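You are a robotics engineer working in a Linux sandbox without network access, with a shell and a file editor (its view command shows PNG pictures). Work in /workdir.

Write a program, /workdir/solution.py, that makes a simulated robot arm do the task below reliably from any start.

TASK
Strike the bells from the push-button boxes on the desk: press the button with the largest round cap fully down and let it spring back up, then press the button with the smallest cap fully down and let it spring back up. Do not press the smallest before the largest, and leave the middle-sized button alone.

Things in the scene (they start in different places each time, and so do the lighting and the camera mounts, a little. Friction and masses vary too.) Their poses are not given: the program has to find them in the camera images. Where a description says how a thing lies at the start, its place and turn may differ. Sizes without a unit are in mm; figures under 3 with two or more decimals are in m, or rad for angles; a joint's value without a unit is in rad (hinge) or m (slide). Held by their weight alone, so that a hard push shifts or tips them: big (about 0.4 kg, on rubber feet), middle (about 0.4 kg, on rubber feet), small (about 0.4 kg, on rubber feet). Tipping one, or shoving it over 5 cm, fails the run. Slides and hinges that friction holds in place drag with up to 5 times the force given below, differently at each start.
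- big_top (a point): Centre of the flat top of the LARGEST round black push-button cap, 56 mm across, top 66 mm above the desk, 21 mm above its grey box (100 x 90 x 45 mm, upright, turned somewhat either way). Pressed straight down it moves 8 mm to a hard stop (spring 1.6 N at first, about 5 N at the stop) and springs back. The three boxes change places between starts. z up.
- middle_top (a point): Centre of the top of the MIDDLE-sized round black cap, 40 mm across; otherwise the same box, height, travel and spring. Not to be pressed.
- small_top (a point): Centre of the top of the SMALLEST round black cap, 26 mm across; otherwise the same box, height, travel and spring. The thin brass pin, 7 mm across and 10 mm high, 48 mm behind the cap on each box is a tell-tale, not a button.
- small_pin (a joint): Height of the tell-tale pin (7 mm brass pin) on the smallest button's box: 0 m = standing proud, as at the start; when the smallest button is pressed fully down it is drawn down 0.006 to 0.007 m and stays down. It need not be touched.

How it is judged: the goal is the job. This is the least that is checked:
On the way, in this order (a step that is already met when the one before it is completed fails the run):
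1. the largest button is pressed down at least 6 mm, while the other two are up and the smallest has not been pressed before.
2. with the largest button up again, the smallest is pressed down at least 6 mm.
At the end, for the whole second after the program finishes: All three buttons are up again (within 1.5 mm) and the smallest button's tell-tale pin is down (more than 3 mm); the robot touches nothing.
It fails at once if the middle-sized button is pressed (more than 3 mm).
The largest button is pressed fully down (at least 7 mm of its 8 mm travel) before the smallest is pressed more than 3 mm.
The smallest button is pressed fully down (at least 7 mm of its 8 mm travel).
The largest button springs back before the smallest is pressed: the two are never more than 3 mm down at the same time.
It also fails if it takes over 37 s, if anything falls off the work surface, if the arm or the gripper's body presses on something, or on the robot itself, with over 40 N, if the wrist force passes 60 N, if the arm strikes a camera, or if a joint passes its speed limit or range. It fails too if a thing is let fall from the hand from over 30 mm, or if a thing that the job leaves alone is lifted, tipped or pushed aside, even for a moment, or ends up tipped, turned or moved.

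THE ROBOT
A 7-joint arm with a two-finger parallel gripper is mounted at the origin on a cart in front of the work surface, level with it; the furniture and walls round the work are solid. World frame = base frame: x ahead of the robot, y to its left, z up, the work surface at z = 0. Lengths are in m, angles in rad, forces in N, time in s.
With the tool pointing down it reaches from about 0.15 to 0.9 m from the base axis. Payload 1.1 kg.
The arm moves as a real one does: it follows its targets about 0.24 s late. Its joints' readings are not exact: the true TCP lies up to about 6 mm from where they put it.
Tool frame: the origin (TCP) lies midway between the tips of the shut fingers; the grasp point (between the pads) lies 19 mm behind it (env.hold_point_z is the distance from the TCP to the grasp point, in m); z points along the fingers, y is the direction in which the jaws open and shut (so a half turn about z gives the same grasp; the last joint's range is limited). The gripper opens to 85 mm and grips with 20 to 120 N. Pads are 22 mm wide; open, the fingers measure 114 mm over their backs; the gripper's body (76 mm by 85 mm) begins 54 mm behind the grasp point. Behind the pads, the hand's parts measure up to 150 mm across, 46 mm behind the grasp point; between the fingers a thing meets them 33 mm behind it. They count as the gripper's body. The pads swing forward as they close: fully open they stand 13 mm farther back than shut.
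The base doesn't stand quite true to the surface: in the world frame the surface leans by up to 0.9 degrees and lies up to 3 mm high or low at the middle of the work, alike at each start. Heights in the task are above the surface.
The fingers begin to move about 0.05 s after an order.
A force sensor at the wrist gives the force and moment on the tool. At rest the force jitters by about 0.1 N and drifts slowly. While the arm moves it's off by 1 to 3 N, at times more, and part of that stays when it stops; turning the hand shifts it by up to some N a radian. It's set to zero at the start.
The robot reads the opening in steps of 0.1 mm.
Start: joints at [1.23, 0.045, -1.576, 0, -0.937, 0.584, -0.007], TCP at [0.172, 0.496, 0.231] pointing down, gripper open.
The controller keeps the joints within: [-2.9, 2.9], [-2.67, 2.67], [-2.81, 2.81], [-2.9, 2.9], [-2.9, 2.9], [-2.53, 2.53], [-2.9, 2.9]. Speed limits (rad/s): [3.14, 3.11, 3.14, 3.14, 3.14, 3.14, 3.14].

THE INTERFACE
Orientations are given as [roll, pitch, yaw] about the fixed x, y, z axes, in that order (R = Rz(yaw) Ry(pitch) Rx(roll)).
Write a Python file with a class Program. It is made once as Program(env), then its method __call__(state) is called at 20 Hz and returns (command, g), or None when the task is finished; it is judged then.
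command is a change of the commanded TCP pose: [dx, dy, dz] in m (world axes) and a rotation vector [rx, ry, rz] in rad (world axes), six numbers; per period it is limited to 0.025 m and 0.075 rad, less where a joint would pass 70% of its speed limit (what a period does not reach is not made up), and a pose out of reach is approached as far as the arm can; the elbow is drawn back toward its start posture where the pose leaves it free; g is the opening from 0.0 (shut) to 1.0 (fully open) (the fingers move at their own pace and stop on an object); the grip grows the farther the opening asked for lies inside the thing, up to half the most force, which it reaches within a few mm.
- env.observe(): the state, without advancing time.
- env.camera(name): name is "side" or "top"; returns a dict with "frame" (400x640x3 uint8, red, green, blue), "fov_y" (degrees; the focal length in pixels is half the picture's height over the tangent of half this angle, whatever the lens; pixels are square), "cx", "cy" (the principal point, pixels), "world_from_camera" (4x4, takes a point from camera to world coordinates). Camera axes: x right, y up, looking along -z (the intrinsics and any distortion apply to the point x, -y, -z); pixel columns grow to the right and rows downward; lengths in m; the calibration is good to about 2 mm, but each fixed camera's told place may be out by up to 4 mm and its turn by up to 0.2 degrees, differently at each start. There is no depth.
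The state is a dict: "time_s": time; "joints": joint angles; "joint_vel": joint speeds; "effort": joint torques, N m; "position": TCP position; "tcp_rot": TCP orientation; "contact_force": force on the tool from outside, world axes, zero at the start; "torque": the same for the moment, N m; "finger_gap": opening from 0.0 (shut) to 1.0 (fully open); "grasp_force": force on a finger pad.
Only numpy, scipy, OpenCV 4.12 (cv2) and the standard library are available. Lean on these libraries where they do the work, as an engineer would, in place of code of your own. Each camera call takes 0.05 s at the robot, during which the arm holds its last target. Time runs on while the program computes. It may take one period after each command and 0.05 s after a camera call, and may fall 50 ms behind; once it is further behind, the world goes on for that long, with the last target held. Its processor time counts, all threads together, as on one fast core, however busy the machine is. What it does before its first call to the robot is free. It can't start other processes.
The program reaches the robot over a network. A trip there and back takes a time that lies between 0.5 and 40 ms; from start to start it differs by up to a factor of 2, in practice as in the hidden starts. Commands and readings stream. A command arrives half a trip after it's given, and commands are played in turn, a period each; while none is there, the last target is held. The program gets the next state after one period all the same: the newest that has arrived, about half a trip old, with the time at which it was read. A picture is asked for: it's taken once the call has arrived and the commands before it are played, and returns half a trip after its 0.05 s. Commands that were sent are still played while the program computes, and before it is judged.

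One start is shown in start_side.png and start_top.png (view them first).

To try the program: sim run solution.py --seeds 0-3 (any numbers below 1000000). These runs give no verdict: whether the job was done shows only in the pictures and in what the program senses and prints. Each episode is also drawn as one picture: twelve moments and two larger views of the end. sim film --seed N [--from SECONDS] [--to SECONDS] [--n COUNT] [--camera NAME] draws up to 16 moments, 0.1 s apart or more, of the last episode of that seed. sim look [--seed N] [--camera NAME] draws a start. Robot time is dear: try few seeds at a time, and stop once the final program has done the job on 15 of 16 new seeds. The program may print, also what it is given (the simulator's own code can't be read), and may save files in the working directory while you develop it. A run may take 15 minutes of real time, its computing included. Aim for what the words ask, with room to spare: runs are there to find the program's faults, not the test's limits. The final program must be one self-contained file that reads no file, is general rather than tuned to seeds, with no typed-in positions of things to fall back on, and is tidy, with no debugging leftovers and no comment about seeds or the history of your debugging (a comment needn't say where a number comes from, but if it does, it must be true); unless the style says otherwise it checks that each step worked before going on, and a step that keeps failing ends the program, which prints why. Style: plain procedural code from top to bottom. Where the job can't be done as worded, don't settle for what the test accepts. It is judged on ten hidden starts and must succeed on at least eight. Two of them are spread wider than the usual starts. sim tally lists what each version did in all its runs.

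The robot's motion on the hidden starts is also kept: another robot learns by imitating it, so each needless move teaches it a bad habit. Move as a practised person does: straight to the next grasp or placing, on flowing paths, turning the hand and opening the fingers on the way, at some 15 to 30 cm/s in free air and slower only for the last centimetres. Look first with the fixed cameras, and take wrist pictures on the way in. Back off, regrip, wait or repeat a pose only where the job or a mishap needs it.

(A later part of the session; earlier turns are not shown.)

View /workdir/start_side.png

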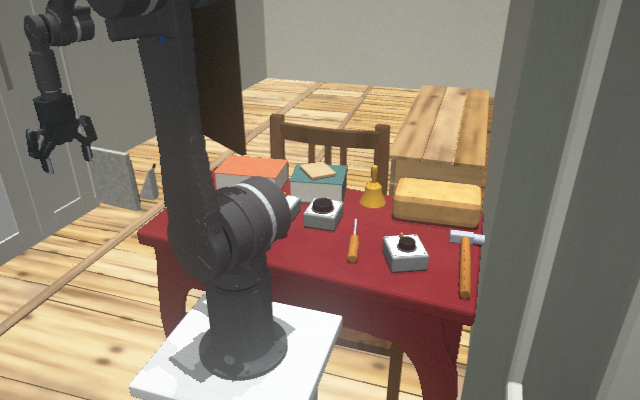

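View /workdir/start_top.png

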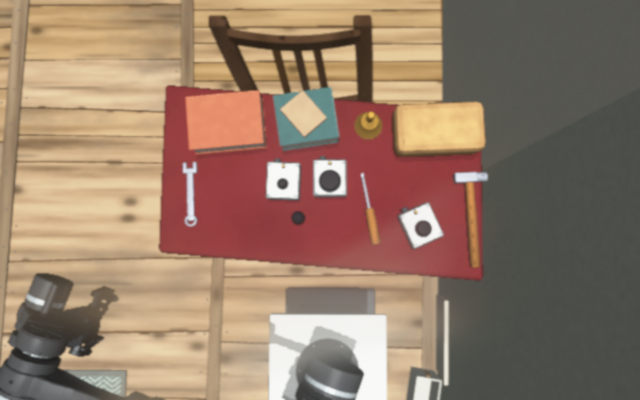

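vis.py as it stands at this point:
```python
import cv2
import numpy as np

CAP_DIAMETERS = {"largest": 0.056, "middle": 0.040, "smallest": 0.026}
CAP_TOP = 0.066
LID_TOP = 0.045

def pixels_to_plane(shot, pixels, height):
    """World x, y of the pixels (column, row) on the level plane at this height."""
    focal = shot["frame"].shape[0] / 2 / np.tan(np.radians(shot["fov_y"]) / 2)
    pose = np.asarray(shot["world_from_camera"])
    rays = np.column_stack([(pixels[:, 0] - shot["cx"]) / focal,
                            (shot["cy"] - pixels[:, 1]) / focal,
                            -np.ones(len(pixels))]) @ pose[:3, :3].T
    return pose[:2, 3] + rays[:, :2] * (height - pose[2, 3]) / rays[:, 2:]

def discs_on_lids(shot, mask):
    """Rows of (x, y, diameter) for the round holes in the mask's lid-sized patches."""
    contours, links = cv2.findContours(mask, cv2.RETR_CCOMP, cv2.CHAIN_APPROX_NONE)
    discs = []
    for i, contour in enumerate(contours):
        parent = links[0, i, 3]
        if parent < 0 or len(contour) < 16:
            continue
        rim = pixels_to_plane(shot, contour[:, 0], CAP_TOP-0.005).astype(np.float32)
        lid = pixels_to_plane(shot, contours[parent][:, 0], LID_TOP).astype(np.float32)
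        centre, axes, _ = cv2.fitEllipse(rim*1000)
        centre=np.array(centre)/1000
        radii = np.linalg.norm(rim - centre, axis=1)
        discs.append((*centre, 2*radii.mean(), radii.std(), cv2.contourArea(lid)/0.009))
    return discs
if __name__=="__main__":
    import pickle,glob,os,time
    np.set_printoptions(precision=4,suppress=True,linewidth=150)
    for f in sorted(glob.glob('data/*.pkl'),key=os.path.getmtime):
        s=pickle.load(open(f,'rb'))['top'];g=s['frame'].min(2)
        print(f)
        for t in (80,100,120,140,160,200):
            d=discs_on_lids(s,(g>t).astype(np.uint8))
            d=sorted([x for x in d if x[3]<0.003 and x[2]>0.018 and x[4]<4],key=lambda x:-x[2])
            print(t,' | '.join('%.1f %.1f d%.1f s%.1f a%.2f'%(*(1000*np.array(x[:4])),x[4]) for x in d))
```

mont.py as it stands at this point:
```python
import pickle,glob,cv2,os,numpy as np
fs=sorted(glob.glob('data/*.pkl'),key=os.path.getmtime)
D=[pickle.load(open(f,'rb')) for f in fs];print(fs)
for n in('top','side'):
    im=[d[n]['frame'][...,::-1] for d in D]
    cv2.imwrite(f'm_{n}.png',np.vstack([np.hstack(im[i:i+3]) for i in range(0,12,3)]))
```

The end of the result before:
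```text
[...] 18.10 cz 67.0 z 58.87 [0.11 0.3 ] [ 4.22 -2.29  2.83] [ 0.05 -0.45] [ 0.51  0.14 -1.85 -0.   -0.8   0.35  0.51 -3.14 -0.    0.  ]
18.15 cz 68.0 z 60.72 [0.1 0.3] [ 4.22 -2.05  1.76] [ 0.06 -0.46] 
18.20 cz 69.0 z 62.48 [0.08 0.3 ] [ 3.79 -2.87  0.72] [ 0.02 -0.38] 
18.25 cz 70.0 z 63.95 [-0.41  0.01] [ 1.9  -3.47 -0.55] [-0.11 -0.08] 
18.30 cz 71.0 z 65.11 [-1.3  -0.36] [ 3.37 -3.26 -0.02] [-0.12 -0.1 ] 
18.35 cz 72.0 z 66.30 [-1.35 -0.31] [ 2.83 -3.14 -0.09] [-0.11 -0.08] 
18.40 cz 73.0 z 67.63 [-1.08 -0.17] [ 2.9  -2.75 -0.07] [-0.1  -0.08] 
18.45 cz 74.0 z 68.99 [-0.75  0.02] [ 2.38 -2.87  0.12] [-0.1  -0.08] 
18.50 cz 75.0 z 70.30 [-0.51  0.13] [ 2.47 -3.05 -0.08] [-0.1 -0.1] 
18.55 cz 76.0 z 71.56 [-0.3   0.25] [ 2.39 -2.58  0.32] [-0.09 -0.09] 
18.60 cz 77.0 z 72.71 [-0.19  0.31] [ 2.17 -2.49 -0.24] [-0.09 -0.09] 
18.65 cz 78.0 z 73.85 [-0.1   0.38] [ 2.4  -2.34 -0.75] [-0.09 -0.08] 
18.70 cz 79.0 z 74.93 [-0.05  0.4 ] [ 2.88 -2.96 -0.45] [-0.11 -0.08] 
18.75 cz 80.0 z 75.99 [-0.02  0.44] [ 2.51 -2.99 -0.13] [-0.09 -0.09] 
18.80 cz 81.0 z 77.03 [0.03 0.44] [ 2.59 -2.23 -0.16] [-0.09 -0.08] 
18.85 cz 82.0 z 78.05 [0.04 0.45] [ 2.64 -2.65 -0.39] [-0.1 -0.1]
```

```bash
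cd /workdir; cat > solution.py <<'E'
"""Press the largest push-button fully, then the smallest, with the shut fingertips.

The top camera finds the caps; the wrist force tells of touch, hard stop and spring-back.
Each step is a generator that yields one command per period and is sent the next state.
`target` is the commanded TCP position, which the steps update in place.
"""
import cv2
import numpy as np
from scipy.interpolate import BPoly
from scipy.spatial.transform import Rotation

# The buttons (m).
CAP_DIAMETERS = np.array([0.056, 0.040, 0.026])
CAP_TOP = 0.066
CAP_OUTLINE = 0.060     # height taken for the outline of a cap seen from nearly above
LID_TOP = 0.045
LID_AREA = 0.100 * 0.090
TRAVEL = 0.008

# The motion (m, s).
PERIOD = 0.05
SHUT = 0.0
UP = np.array([0.0, 0.0, 1.0])
HAND_DOWN = Rotation.from_euler("x", np.pi)  # narrow side to the things behind the boxes
HEIGHT_MARGIN = 0.013   # how far from CAP_TOP the fingers may meet a cap
ARC_HEIGHT = 0.08
FINAL_LIFT = 0.05
CRUISE_SPEED = 0.28
ACCELERATION = 0.5
TOUCH_SPEED = 0.02
PRESS_SPEED = 0.005
RELEASE_SPEED = 0.025

# The forces (N).
SPRING_FORCE = 1.0      # the cap bears on the fingers
TOUCH_FORCE = 1.8       # the cap has begun to give
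STOP_FORCE = 10.0       # twice what the spring alone can give
BUMP_FORCE = 20.0

TRIES = 3


class StepFailed(Exception):
    """A step that ends the program, with the reason."""


def pixels_to_plane(shot, pixels, height):
    """World x, y of the pixels (column, row) on the level plane at this height."""
    focal = shot["frame"].shape[0] / 2 / np.tan(np.radians(shot["fov_y"]) / 2)
    pose = np.asarray(shot["world_from_camera"])
    rays = np.column_stack([(pixels[:, 0] - shot["cx"]) / focal,
                            (shot["cy"] - pixels[:, 1]) / focal,
                            -np.ones(len(pixels))]) @ pose[:3, :3].T
    return pose[:2, 3] + rays[:, :2] * (height - pose[2, 3]) / rays[:, 2:]


def discs_on_lids(shot, bright):
    """List (x, y, diameter) of the round holes in the lid-sized patches of a mask."""
    contours, links = cv2.findContours(bright, cv2.RETR_CCOMP, cv2.CHAIN_APPROX_NONE)
    discs = []
    for i, contour in enumerate(contours):
        parent = links[0, i, 3]
        if parent < 0 or not 16 < len(contour) < 120:
            continue
        rim = pixels_to_plane(shot, contour[:, 0], CAP_OUTLINE)
        centre = np.array(cv2.fitEllipse(np.float32(1000 * rim))[0]) / 1000
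        radii = np.linalg.norm(rim - centre, axis=1)
        if radii.std() > 0.0014 or not 0.010 < radii.mean() < 0.035:
            continue
        lid = pixels_to_plane(shot, contours[parent][:, 0], LID_TOP)
        # A lid's patch may run together with those of its neighbours.
        if 0.7 < cv2.contourArea(np.float32(lid)) / LID_AREA < 3.5:
            discs.append((*centre, 2 * radii.mean()))
    return discs


def caps_in_picture(shot):
    """Rows (x, y, diameter), largest first, of the three discs seen at most thresholds."""
    red, green, blue = cv2.split(shot["frame"])
    whiteness = cv2.min(cv2.min(red, green), blue)
    discs = np.array([disc for level in range(50, 180, 10)
                      for disc in discs_on_lids(shot, np.uint8(whiteness > level))])
    groups = []
    while len(discs):
        same = np.linalg.norm(discs[:, :2] - discs[0, :2], axis=1) < 0.01
        groups.append(discs[same])
        discs = discs[~same]
    caps = [np.median(group, axis=0) for group in sorted(groups, key=len)[-3:]]
    return np.array(sorted(caps, key=lambda cap: -cap[2]))


def find_buttons(env):
    """Return x, y of the largest and of the smallest cap."""
    for _ in range(TRIES):
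        caps = caps_in_picture(env.camera("top"))
        # Blur and lighting widen all three outlines alike.
        if len(caps) == 3 and np.ptp(caps[:, 2] - CAP_DIAMETERS) < 0.008:
            return caps[0, :2], caps[2, :2]
    raise StepFailed("the top camera does not show three caps of the expected sizes")


def move(target, shift, turn=(0.0, 0.0, 0.0)):
    """Shift and turn the commanded pose for one period; return the next state."""
    target += shift
    return (yield np.concatenate([shift, turn]), SHUT)


def glide(target, controls, first_speed, last_speed, turn=(0.0, 0.0, 0.0)):
    """Follow the Bezier curve with these further control points, turning on the way."""
    curve = BPoly(np.array([target, *controls])[:, None], [0, 1])
    knots = np.linspace(0, 1, 400)
    arc = np.r_[0, np.cumsum(np.linalg.norm(np.diff(curve(knots), axis=0), axis=1))]
    speed = np.sqrt(np.minimum(first_speed ** 2 + 2 * ACCELERATION * arc,
                               last_speed ** 2 + 2 * ACCELERATION * (arc[-1] - arc)))
    speed = np.minimum(speed, CRUISE_SPEED)
    times = np.r_[0, np.cumsum(2 * np.diff(arc) / (speed[:-1] + speed[1:]))]
    ticks = np.linspace(0, times[-1], int(np.ceil(times[-1] / PERIOD)) + 1)
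    points = curve(np.interp(ticks[1:], times, knots))
    shares = np.diff(np.interp(ticks, times, arc)) / arc[-1]
    for point, share in zip(points, shares):
        state = yield from move(target, point - target, share * np.asarray(turn))
        if np.linalg.norm(state["contact_force"]) > BUMP_FORCE:
            raise StepFailed("the hand met something on its way")


def line_up(target):
    """Sink while the arm catches up above the cap; return the free-air force reading."""
    readings = []
    for _ in range(10):
        state = yield from move(target, -TOUCH_SPEED * PERIOD * UP)
        readings.append(state["contact_force"][2])
    if np.linalg.norm(state["position"][:2] - target[:2]) > 0.006:
        raise StepFailed("the hand did not arrive above the button")
    if state["finger_gap"] > 0.05:
        raise StepFailed("the fingers did not shut")
    return np.median(readings)


def push_down(target, bias):
    """Push the cap to its stop; return the height there, or None without a full stroke."""
    touch_height = None
    speed = TOUCH_SPEED
    while target[2] > CAP_TOP - TRAVEL - HEIGHT_MARGIN:
        state = yield from move(target, -speed * PERIOD * UP)
        height, force = state["position"][2], state["contact_force"][2] - bias
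        if touch_height is None or force < SPRING_FORCE:
            touch_height = height
        if force > STOP_FORCE:
            return height if touch_height - height > TRAVEL - 0.002 else None
        # At the touch the target already leads the arm by most of the travel.
        speed = PRESS_SPEED if force > TOUCH_FORCE else TOUCH_SPEED
    return None


def let_up(target, bias):
    """Rise clear of the cap; return the greatest height at which it still pushed."""
    followed_to = -np.inf
    while target[2] < CAP_TOP + 2 * HEIGHT_MARGIN:
        state = yield from move(target, RELEASE_SPEED * PERIOD * UP)
        height, force = state["position"][2], state["contact_force"][2] - bias
        if force > SPRING_FORCE:
            followed_to = height
        elif target[2] >= CAP_TOP + HEIGHT_MARGIN:
            break
    return followed_to


def press(target, name):
    """Press the button below the hand fully down and let it spring back."""
    for _ in range(TRIES):
        bias = yield from line_up(target)
        stop_height = yield from push_down(target, bias)
        followed_to = yield from let_up(target, bias)
        if stop_height is None:
            fault = f"the {name} button did not go its full travel to the stop"
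        elif followed_to - stop_height < TRAVEL / 2:
            fault = f"the {name} button did not spring back"
        else:
            return
        print(f"Press failed: {fault}.")
    raise StepFailed(fault)


def strike_bells(env):
    """The whole job, from the first look to the final lift."""
    largest, smallest = find_buttons(env)
    above_largest = np.append(largest, CAP_TOP + HEIGHT_MARGIN)
    above_smallest = np.append(smallest, CAP_TOP + HEIGHT_MARGIN)

    state = env.observe()
    target = np.array(state["position"], dtype=float)
    turn = (HAND_DOWN * Rotation.from_euler("xyz", state["tcp_rot"]).inv()).as_rotvec()
    rise = ARC_HEIGHT * UP

    yield from glide(target, [above_largest + 1.5 * rise, above_largest], 0.0, TOUCH_SPEED, turn)
    yield from press(target, "largest")

    yield from glide(target, [target + rise, above_smallest + rise, above_smallest],
                     RELEASE_SPEED, TOUCH_SPEED)
    yield from press(target, "smallest")

    yield from glide(target, [target + FINAL_LIFT * UP], RELEASE_SPEED, 0.0)
    print("Done: the largest and then the smallest button went fully down and sprang back.")


class Program:
    def __init__(self, env):
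        self.steps = strike_bells(env)
        self.started = False

    def __call__(self, state):
        try:
            if self.started:
                return self.steps.send(state)
            self.started = True
            return next(self.steps)
        except StopIteration:
            return None
        except StepFailed as reason:
            print(f"Stopped: {reason}.")
            return None
E
cat > tail.txt <<'E'

import pickle
_P=Program
class Program(_P):
    def __init__(s,env):
        super().__init__(env); s.env=env; s.log=[]; s.pics={'t0':env.camera('top'),'s0':env.camera('side')}; s.last=-9
    def __call__(s,st):
        r=super().__call__(st)
        s.log.append(np.r_[st['time_s'],st['position'],st['contact_force'],r[0][:3] if r else [0,0,0]])
        if SNAP and st['contact_force'][2]>11 and st['time_s']-s.last>2:
            s.last=st['time_s']; s.pics['p%d'%(len(s.pics)-2)]=s.env.camera('side')
        if r is None:
            for _ in range(5): s.pics['s1']=s.env.camera('side')
            s.pics['t1']=s.env.camera('top')
            k=int(s.pics['t0']['frame'].sum()); print(k)
            pickle.dump((np.array(s.log),s.pics),open(f'/workdir/logs/{k}.pkl','wb'))
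        return r
E
mkdir -p logs; (cat solution.py; echo SNAP=True; cat tail.txt) > dbg.py; sim run dbg.py --seeds 2-4
cat > ana.py <<'E'
import pickle,glob,numpy as np,cv2,sys
from solution import *
rows=[]
def proj(s,p):
    f=200/np.tan(np.radians(s['fov_y'])/2);q=np.linalg.inv(s['world_from_camera'])@np.r_[p,1]
    return s['cx']+f*q[0]/-q[2],s['cy']-f*q[1]/-q[2]
for n,f in enumerate(sorted(glob.glob('logs/*.pkl'))):
    L,P=pickle.load(open(f,'rb'));c=caps_in_picture(P['t0']);print(f,(c*1e3).round(1).tolist())
    if n==0 and len(sys.argv)>1:
        for r in L:
            if r[3]<.09: print('%.2f z%.1f F%.1f dz%.2f e%.1f'%(r[0],r[3]*1e3,r[6],r[9]*1e3,1e3*np.linalg.norm(c[:,:2]-r[1:3],axis=1).min()),end=' | ')
        print()
    crop=lambda k,i:cv2.resize(cv2.getRectSubPix(P[k]['frame'],(56,56),proj(P[k],np.r_[c[i,:2],.06]))[...,::-1],None,fx=5,fy=5,interpolation=cv2.INTER_CUBIC)
    rows.append(np.hstack([crop(k,i) for k,i in (('p0',0),('s1',0),('s0',2),('p1',2),('s1',2))]))
cv2.imwrite('z.png',(255*(np.vstack(rows)/255)**.7).astype(np.uint8))
E
python3 ana.py v
```

View /workdir/z.png

```text
seed 2: ran (12.53 s)
  peaks (forces smoothed over 0.04 s; joint_speed as a share of its limit): {'wrist_N': 14.01, 'joint_speed': 0.19}
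  printed:
    Done: the largest and then the smallest button went fully down and sprang back.
    98974293
seed 3: ran (12.64 s)
  peaks (forces smoothed over 0.04 s; joint_speed as a share of its limit): {'wrist_N': 12.58, 'joint_speed': 0.22}
  printed:
    Done: the largest and then the smallest button went fully down and sprang back.
    93410149
seed 4: ran (12.67 s)
  peaks (forces smoothed over 0.04 s; joint_speed as a share of its limit): {'wrist_N': 12.4, 'joint_speed': 0.18}
  printed:
    Done: the largest and then the smallest button went fully down and sprang back.
    96042390
seed 2 drawn, picture: /workdir/pics/film_16_2.png
seed 3 drawn, picture: /workdir/pics/film_16_3.png
seed 4 drawn, picture: /workdir/pics/film_16_4.png
3 run
logs/93410149.pkl [[430.9, 9.9, 59.6], [465.2, -277.7, 44.4], [501.9, 147.5, 29.9]]
3.01 z86.8 F-0.8 dz-1.00 e3.2 | 3.06 z84.2 F-0.7 dz-1.00 e2.5 | 3.11 z82.0 F-1.0 dz-1.00 e2.0 | 3.16 z80.3 F-0.7 dz-1.00 e1.5 | 3.21 z78.8 F-0.3 dz-1.00 e1.3 | 3.26 z77.4 F-0.4 dz-1.00 e1.1 | 3.31 z76.2 F-0.1 dz-1.00 e1.0 | 3.36 z74.9 F-0.8 dz-1.00 e0.9 | 3.41 z73.8 F-0.4 dz-1.00 e0.8 | 3.46 z72.6 F-0.4 dz-1.00 e0.7 | 3.51 z71.5 F-0.0 dz-1.00 e0.7 | 3.56 z70.4 F-0.1 dz-1.00 e0.6 | 3.61 z69.4 F-0.5 dz-1.00 e0.6 | 3.66 z68.4 F-0.3 dz-1.00 e0.6 | 3.71 z67.3 F-0.5 dz-1.00 e0.5 | 3.76 z66.3 F-0.2 dz-1.00 e0.5 | 3.81 z65.3 F-0.2 dz-1.00 e0.5 | 3.86 z64.3 F-0.7 dz-1.00 e0.5 | 3.91 z63.3 F1.3 dz-0.25 e0.5 | 3.96 z62.4 F1.7 dz-0.25 e0.5 | 4.01 z61.5 F2.6 dz-0.25 e0.5 | 4.06 z60.7 F3.0 dz-0.25 e0.5 | 4.11 z60.0 F3.4 dz-0.25 e0.5 | 4.16 z59.4 F3.2 dz-0.25 e0.5 | 4.21 z59.0 F3.5 dz-0.25 e0.5 | 4.26 z58.6 F3.6 dz-0.25 e0.5 | 4.31 z58.2 F3.7 dz-0.25 e0.5 | 4.36 z57.9 F3.8 dz-0.25 e0.5 | 4.41 z57.6 F3.9 dz-0.25 e0.5 | 4.46 z57.3 F4.3 dz-0.25 e0.5 | 4.51 z57.0 F4.5 dz-0.25 e0.5 | 4.56 z56.7 F4.3 dz-0.25 e0.5 | 4.61 z56.4 F4.7 dz-0.25 e0.5 | 4.66 z56.2 F4.7 dz-0.25 e0.5 | 4.71 z55.9 F4.5 dz-0.25 e0.5 | 4.76 z55.6 F4.5 dz-0.25 e0.5 | 4.81 z55.5 F9.4 dz1.25 e0.5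 | 4.86 z55.5 F11.4 dz1.25 e0.5 | 4.97 z55.5 F11.8 dz1.25 e0.5 | 5.02 z55.5 F11.7 dz1.25 e0.5 | 5.07 z55.4 F11.8 dz1.25 e0.5 | 5.12 z55.4 F11.8 dz1.25 e0.5 | 5.17 z55.5 F11.5 dz1.25 e0.5 | 5.22 z55.4 F11.4 dz1.25 e0.5 | 5.27 z55.6 F5.4 dz1.25 e0.5 | 5.32 z55.9 F4.3 dz1.25 e0.5 | 5.37 z56.5 F3.6 dz1.25 e0.4 | 5.42 z57.7 F3.1 dz1.25 e0.5 | 5.47 z59.5 F2.0 dz1.25 e0.4 | 5.52 z61.6 F1.0 dz1.25 e0.5 | 5.57 z63.5 F1.1 dz1.25 e0.5 | 5.62 z65.0 F-0.7 dz1.25 e1.2 | 5.67 z66.4 F-0.2 dz1.25 e1.7 | 5.72 z68.0 F0.2 dz1.25 e1.5 | 5.77 z69.6 F-0.1 dz1.25 e1.1 | 5.82 z71.2 F-0.6 dz1.25 e0.8 | 5.87 z72.8 F-0.7 dz1.25 e0.6 | 5.92 z74.2 F-1.0 dz1.79 e0.5 | 5.97 z75.7 F-0.4 dz2.95 e0.5 | 6.02 z77.0 F-0.9 dz4.09 e0.4 | 6.07 z78.5 F-0.4 dz5.17 e0.5 | 6.12 z80.3 F-0.6 dz6.13 e0.5 | 6.17 z82.7 F-0.4 dz6.83 e0.5 | 6.22 z85.8 F-0.8 dz7.15 e0.5 | 6.27 z89.7 F-1.0 dz7.00 e0.8 | 7.37 z89.1 F-0.4 dz-1.00 e1.7 | 7.42 z86.5 F-0.9 dz-1.00 e1.8 | 7.47 z84.1 F-0.3 dz-1.00 e1.7 | 7.52 z81.8 F-1.3 dz-1.00 e1.4 | 7.57 z79.9 F-0.7 dz-1.00 e1.1 | 7.62 z78.2 F-0.5 dz-1.00 e0.9 | 7.67 z76.7 F0.1 dz-1.00 e0.7 | 7.72 z75.4 F-0.3 dz-1.00 e0.6 | 7.77 z74.1 F-0.5 dz-1.00 e0.6 | 7.82 z72.9 F-0.1 dz-1.00 e0.5 | 7.87 z71.7 F-0.1 dz-1.00 e0.5 | 7.92 z70.6 F-0.1 dz-1.00 e0.5 | 7.97 z69.5 F-0.2 dz-1.00 e0.4 | 8.02 z68.4 F0.1 dz-1.00 e0.4 | 8.07 z67.4 F-0.2 dz-1.00 e0.4 | 8.12 z66.3 F-0.0 dz-1.00 e0.4 | 8.17 z65.3 F-0.8 dz-1.00 e0.4 | 8.22 z64.3 F-0.8 dz-1.00 e0.4 | 8.27 z63.3 F1.2 dz-0.25 e0.4 | 8.32 z62.4 F1.7 dz-0.25 e0.4 | 8.37 z61.6 F4.4 dz-0.25 e0.4 | 8.42 z60.9 F4.0 dz-0.25 e0.4 | 8.47 z60.3 F4.5 dz-0.25 e0.4 | 8.52 z59.7 F4.5 dz-0.25 e0.4 | 8.57 z59.2 F4.4 dz-0.25 e0.4 | 8.62 z58.8 F4.6 dz-0.25 e0.4 | 8.67 z58.4 F5.1 dz-0.25 e0.4 | 8.72 z58.1 F5.0 dz-0.25 e0.4 | 8.77 z57.9 F5.2 dz-0.25 e0.4 | 8.82 z57.6 F5.2 dz-0.25 e0.4 | 8.87 z57.3 F5.1 dz-0.25 e0.4 | 8.92 z57.1 F5.5 dz-0.25 e0.4 | 8.97 z56.9 F5.4 dz-0.25 e0.4 | 9.02 z56.6 F5.7 dz-0.25 e0.4 | 9.07 z56.4 F5.8 dz-0.25 e0.4 | 9.12 z56.1 F5.8 dz-0.25 e0.4 | 9.17 z55.9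 F6.3 dz-0.25 e0.4 | 9.22 z55.6 F6.2 dz-0.25 e0.4 | 9.27 z55.4 F6.4 dz-0.25 e0.4 | 9.32 z55.3 F10.4 dz1.25 e0.4 | 9.37 z55.3 F11.6 dz1.25 e0.4 | 9.47 z55.3 F11.9 dz1.25 e0.4 | 9.52 z55.3 F11.7 dz1.25 e0.4 | 9.57 z55.3 F12.0 dz1.25 e0.4 | 9.62 z55.3 F11.9 dz1.25 e0.4 | 9.67 z55.3 F11.9 dz1.25 e0.4 | 9.72 z55.3 F12.0 dz1.25 e0.4 | 9.77 z55.3 F10.8 dz1.25 e0.4 | 9.82 z55.5 F3.9 dz1.25 e0.4 | 9.87 z55.8 F3.8 dz1.25 e0.4 | 9.92 z56.5 F3.4 dz1.25 e0.4 | 9.97 z58.0 F2.3 dz1.25 e0.4 | 10.02 z59.9 F1.6 dz1.25 e0.3 | 10.07 z62.0 F0.8 dz1.25 e0.4 | 10.12 z63.8 F-0.4 dz1.25 e0.4 | 10.17 z65.4 F-0.6 dz1.25 e1.3 | 10.22 z66.9 F-0.8 dz1.25 e1.5 | 10.27 z68.5 F-0.5 dz1.25 e1.2 | 10.32 z70.1 F-0.7 dz1.25 e0.8 | 10.37 z71.7 F-1.1 dz1.25 e0.5 | 10.42 z73.3 F-1.2 dz1.82 e0.3 | 10.47 z74.8 F-0.7 dz3.01 e0.3 | 10.52 z76.2 F-0.4 dz4.21 e0.3 | 10.57 z77.7 F-0.9 dz5.40 e0.3 | 10.62 z79.5 F-1.4 dz6.59 e0.3 | 10.67 z81.9 F-1.3 dz7.48 e0.3 | 10.72 z85.1 F-1.7 dz6.57 e0.3 | 10.77 z89.3 F-1.7 dz5.37 e0.3 | 
logs/96042390.pkl [[502.3, 212.4, 59.0], [463.6, 12.5, 42.6], [482.1, -192.1, 29.0]]
logs/98974293.pkl [[451.7, 219.6, 62.3], [483.1, 14.6, 45.8], [466.7, -144.7, 32.0]]
```

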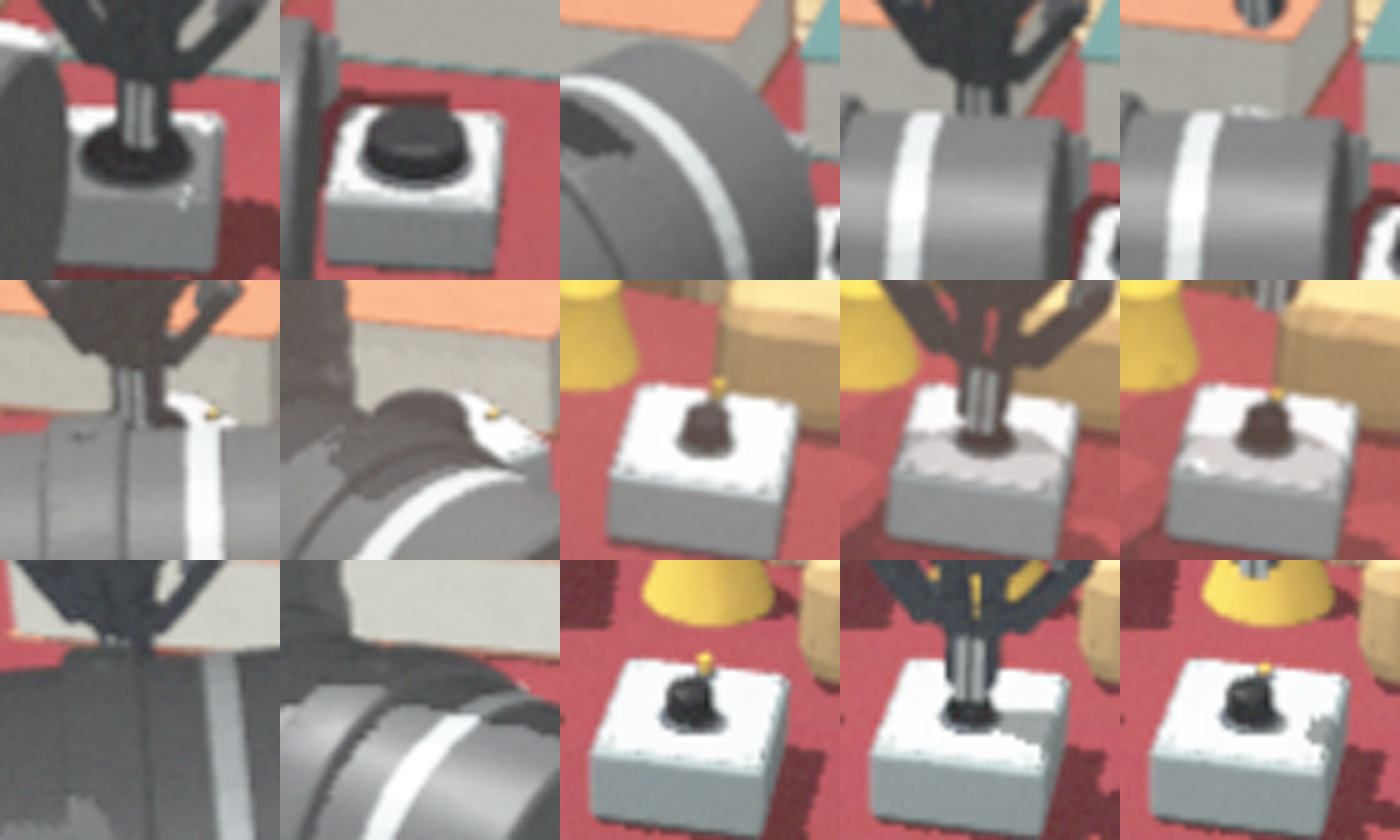

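```bash
cd /workdir; sed -i 's/^STOP_FORCE = .*/STOP_FORCE = 12.0       # well above the spring and the drag of the tell-tale pin/; s/^PRESS_SPEED = .*/PRESS_SPEED = 0.007/' solution.py
cat > stress.py <<'E'
import pickle,glob,time,numpy as np
from solution import *
rng=np.random.default_rng(0)
S=[pickle.load(open(f,'rb'))['top'] for f in glob.glob('data/*.pkl')]
t=time.process_time();ref=[caps_in_picture(s) for s in S];print('cpu',(time.process_time()-t)/12)
for g,o,n in((1,0,0),(.4,0,2),(.6,0,3),(1.4,0,3),(1.8,0,3),(.8,60,3),(1,0,8)):
    e=[];p=[];bad=0
    for s,r in zip(S,ref):
        c=caps_in_picture({**s,'frame':np.clip(s['frame']*float(g)+o+rng.normal(0,n,s['frame'].shape),0,255).astype(np.uint8)})
        if len(c)!=3: bad+=1;continue
        e.append(abs(c-r)[:,:2].max());p.append(np.ptp(c[:,2]-CAP_DIAMETERS))
    print(g,o,n,'missed',bad,'err %.1f ptp %.1f'%(max(e)*1e3,max(p)*1e3))
print(caps_in_picture({**S[0],'frame':S[0]['frame']*0}))
E
python3 stress.py
```

View /workdir/pics/film_16_2.png

```text
cpu 0.030544828666666673
1 0 0 missed 0 err 0.0 ptp 0.8
0.4 0 2 missed 0 err 0.6 ptp 2.2
0.6 0 3 missed 0 err 0.2 ptp 1.6
1.4 0 3 missed 0 err 0.2 ptp 1.1
1.8 0 3 missed 0 err 0.4 ptp 1.2
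0.8 60 3 missed 0 err 0.2 ptp 0.9
1 0 8 missed 0 err 0.3 ptp 1.1
[]
```

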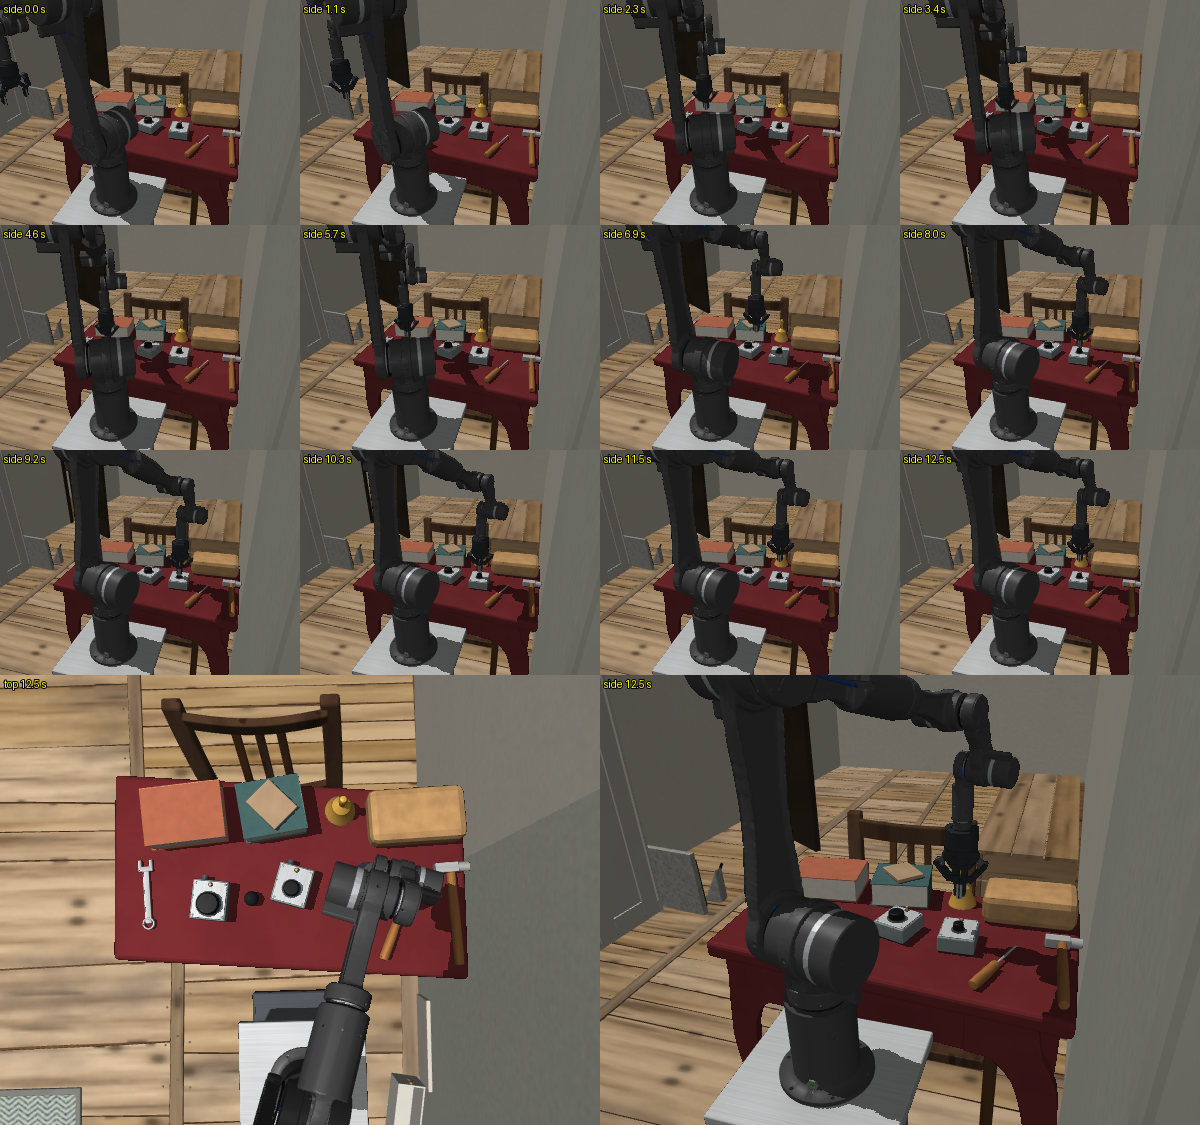

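```bash
cd /workdir; grep -E '^(STOP_FORCE|PRESS_SPEED)' solution.py; sim run solution.py --seeds 100-107
```

```text
PRESS_SPEED = 0.007
STOP_FORCE = 12.0       # well above the spring and the drag of the tell-tale pin
seed 100: ran (12.9 s)
  peaks (forces smoothed over 0.04 s; joint_speed as a share of its limit): {'wrist_N': 17.53, 'joint_speed': 0.27}
  printed:
    Done: the largest and then the smallest button went fully down and sprang back.
seed 101: ran (13.7 s)
  peaks (forces smoothed over 0.04 s; joint_speed as a share of its limit): {'wrist_N': 15.58, 'joint_speed': 0.26}
  printed:
    Done: the largest and then the smallest button went fully down and sprang back.
seed 102: ran (11.7 s)
  peaks (forces smoothed over 0.04 s; joint_speed as a share of its limit): {'wrist_N': 15.67, 'joint_speed': 0.21}
  printed:
    Done: the largest and then the smallest button went fully down and sprang back.
seed 103: ran (13.05 s)
  peaks (forces smoothed over 0.04 s; joint_speed as a share of its limit): {'wrist_N': 17.64, 'joint_speed': 0.25}
  printed:
    Done: the largest and then the smallest button went fully down and sprang back.
seed 104: ran (11.52 s)
  peaks (forces smoothed over 0.04 s; joint_speed as a share of its limit): {'wrist_N': 16.54, 'joint_speed': 0.19}
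  printed:
    Done: the largest and then the smallest button went fully down and sprang back.
seed 105: ran (12.25 s)
  peaks (forces smoothed over 0.04 s; joint_speed as a share of its limit): {'wrist_N': 16.76, 'joint_speed': 0.2}
  printed:
    Done: the largest and then the smallest button went fully down and sprang back.
seed 106: ran (12.57 s)
  peaks (forces smoothed over 0.04 s; joint_speed as a share of its limit): {'wrist_N': 19.07, 'joint_speed': 0.27}
  printed:
    Done: the largest and then the smallest button went fully down and sprang back.
seed 107: ran (13.0 s)
  peaks (forces smoothed over 0.04 s; joint_speed as a share of its limit): {'wrist_N': 16.79, 'joint_speed': 0.28}
  printed:
    Done: the largest and then the smallest button went fully down and sprang back.
seed 100 drawn, picture: /workdir/pics/film_24_100.png
seed 101 drawn, picture: /workdir/pics/film_24_101.png
seed 102 drawn, picture: /workdir/pics/film_24_102.png
seed 103 drawn, picture: /workdir/pics/film_24_103.png
seed 104 drawn, picture: /workdir/pics/film_24_104.png
seed 105 drawn, picture: /workdir/pics/film_24_105.png
seed 106 drawn, picture: /workdir/pics/film_24_106.png
seed 107 drawn, picture: /workdir/pics/film_24_107.png
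8 run
```

```bash
cd /workdir; sim run solution.py --seeds 108-115 | grep -v -e drawn -e printed; sim tally; python3 - <<'E'
import cv2,glob,numpy as np
T=[]
for s in range(100,116):
    im=cv2.imread(glob.glob(f'pics/film_*_{s}.png')[-1])
    a=cv2.resize(im[760:1000,100:480],(380,240)); b=im[810:1050,720:1100].copy()
    t=np.vstack([a,b]); cv2.putText(t,str(s),(4,18),0,.6,(0,255,0),2); T.append(t)
cv2.imwrite('z.png',np.vstack([np.hstack(T[i:i+4]) for i in range(0,16,4)]))
E
```

View /workdir/z.png

```text
seed 108: ran (13.0 s)
  peaks (forces smoothed over 0.04 s; joint_speed as a share of its limit): {'wrist_N': 17.46, 'joint_speed': 0.25}
    Done: the largest and then the smallest button went fully down and sprang back.
seed 109: ran (12.75 s)
  peaks (forces smoothed over 0.04 s; joint_speed as a share of its limit): {'wrist_N': 16.93, 'joint_speed': 0.27}
    Done: the largest and then the smallest button went fully down and sprang back.
seed 110: ran (12.85 s)
  peaks (forces smoothed over 0.04 s; joint_speed as a share of its limit): {'wrist_N': 17.29, 'joint_speed': 0.27}
    Done: the largest and then the smallest button went fully down and sprang back.
seed 111: ran (13.35 s)
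  peaks (forces smoothed over 0.04 s; joint_speed as a share of its limit): {'wrist_N': 16.43, 'joint_speed': 0.28}
    Done: the largest and then the smallest button went fully down and sprang back.
seed 112: ran (11.45 s)
  peaks (forces smoothed over 0.04 s; joint_speed as a share of its limit): {'wrist_N': 16.9, 'joint_speed': 0.18}
    Done: the largest and then the smallest button went fully down and sprang back.
seed 113: ran (11.9 s)
  peaks (forces smoothed over 0.04 s; joint_speed as a share of its limit): {'wrist_N': 16.34, 'joint_speed': 0.21}
    Done: the largest and then the smallest button went fully down and sprang back.
seed 114: ran (11.85 s)
  peaks (forces smoothed over 0.04 s; joint_speed as a share of its limit): {'wrist_N': 17.34, 'joint_speed': 0.22}
    Done: the largest and then the smallest button went fully down and sprang back.
seed 115: ran (11.75 s)
  peaks (forces smoothed over 0.04 s; joint_speed as a share of its limit): {'wrist_N': 17.37, 'joint_speed': 0.23}
    Done: the largest and then the smallest button went fully down and sprang back.
8 run
version 1, grab.py: 12 runs, on seeds 0-11; peak wrist force 0 N, highest fall 0 mm, largest shift of a thing to be left alone 0 mm
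version 2, probe.py: 1 runs, on seeds 0; peak wrist force 26 N, highest fall 0 mm, largest shift of a thing to be left alone 0 mm
version 3, dbg.py: 3 runs, on seeds 2-4; peak wrist force 14 N, highest fall 0 mm, largest shift of a thing to be left alone 0 mm
version 4, solution.py as it stands: 16 runs, on seeds 100-115; peak wrist force 19 N, highest fall 0 mm, largest shift of a thing to be left alone 0 mm
```

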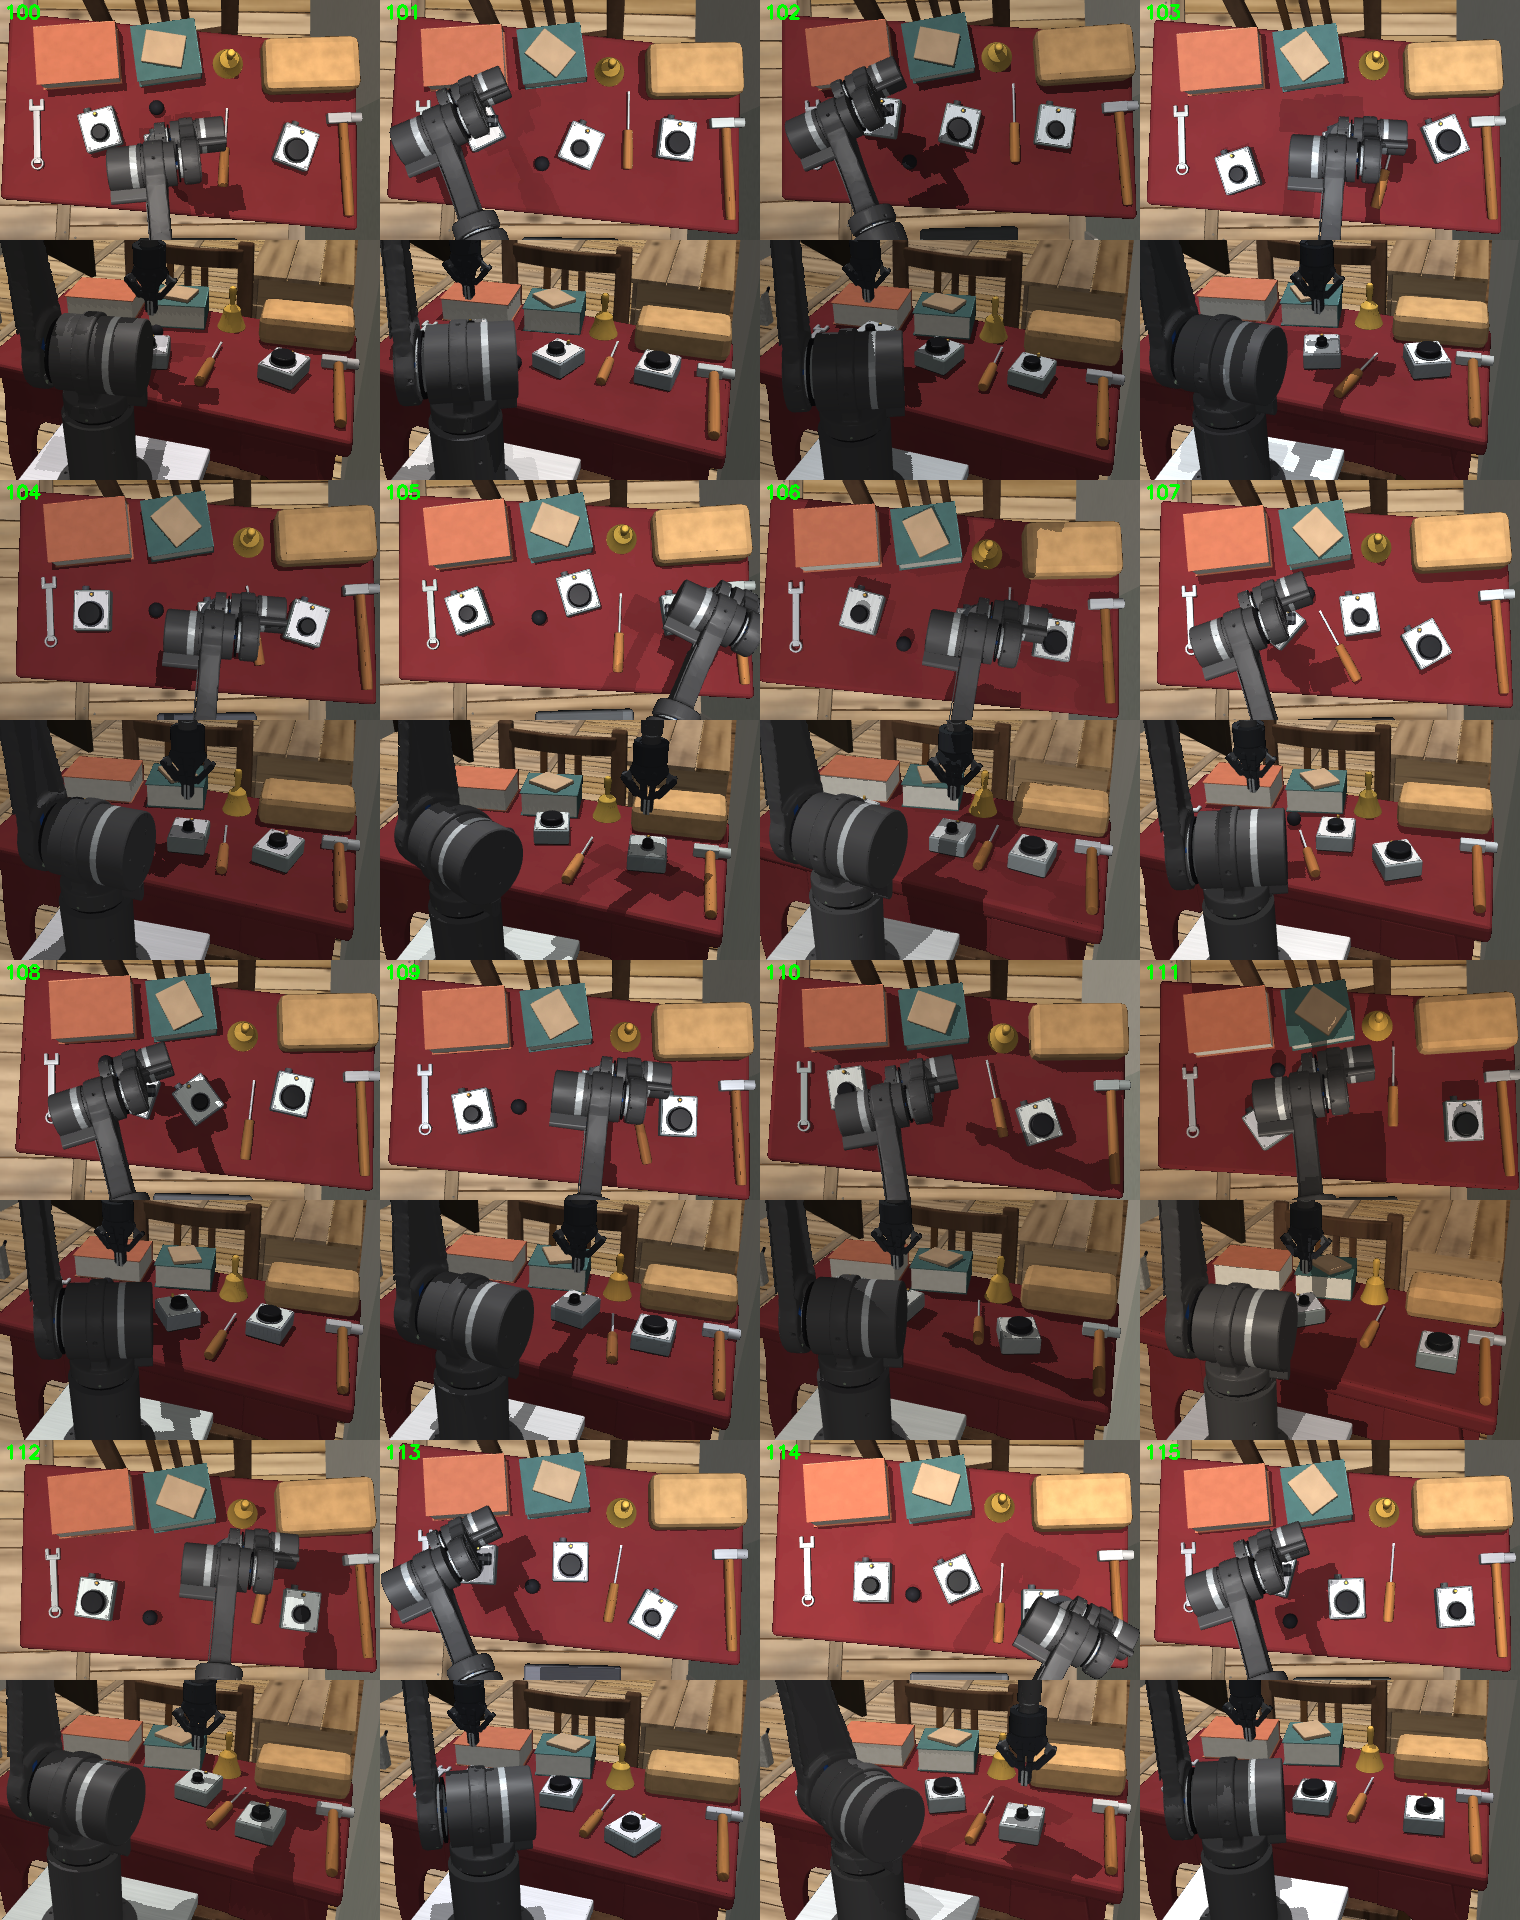

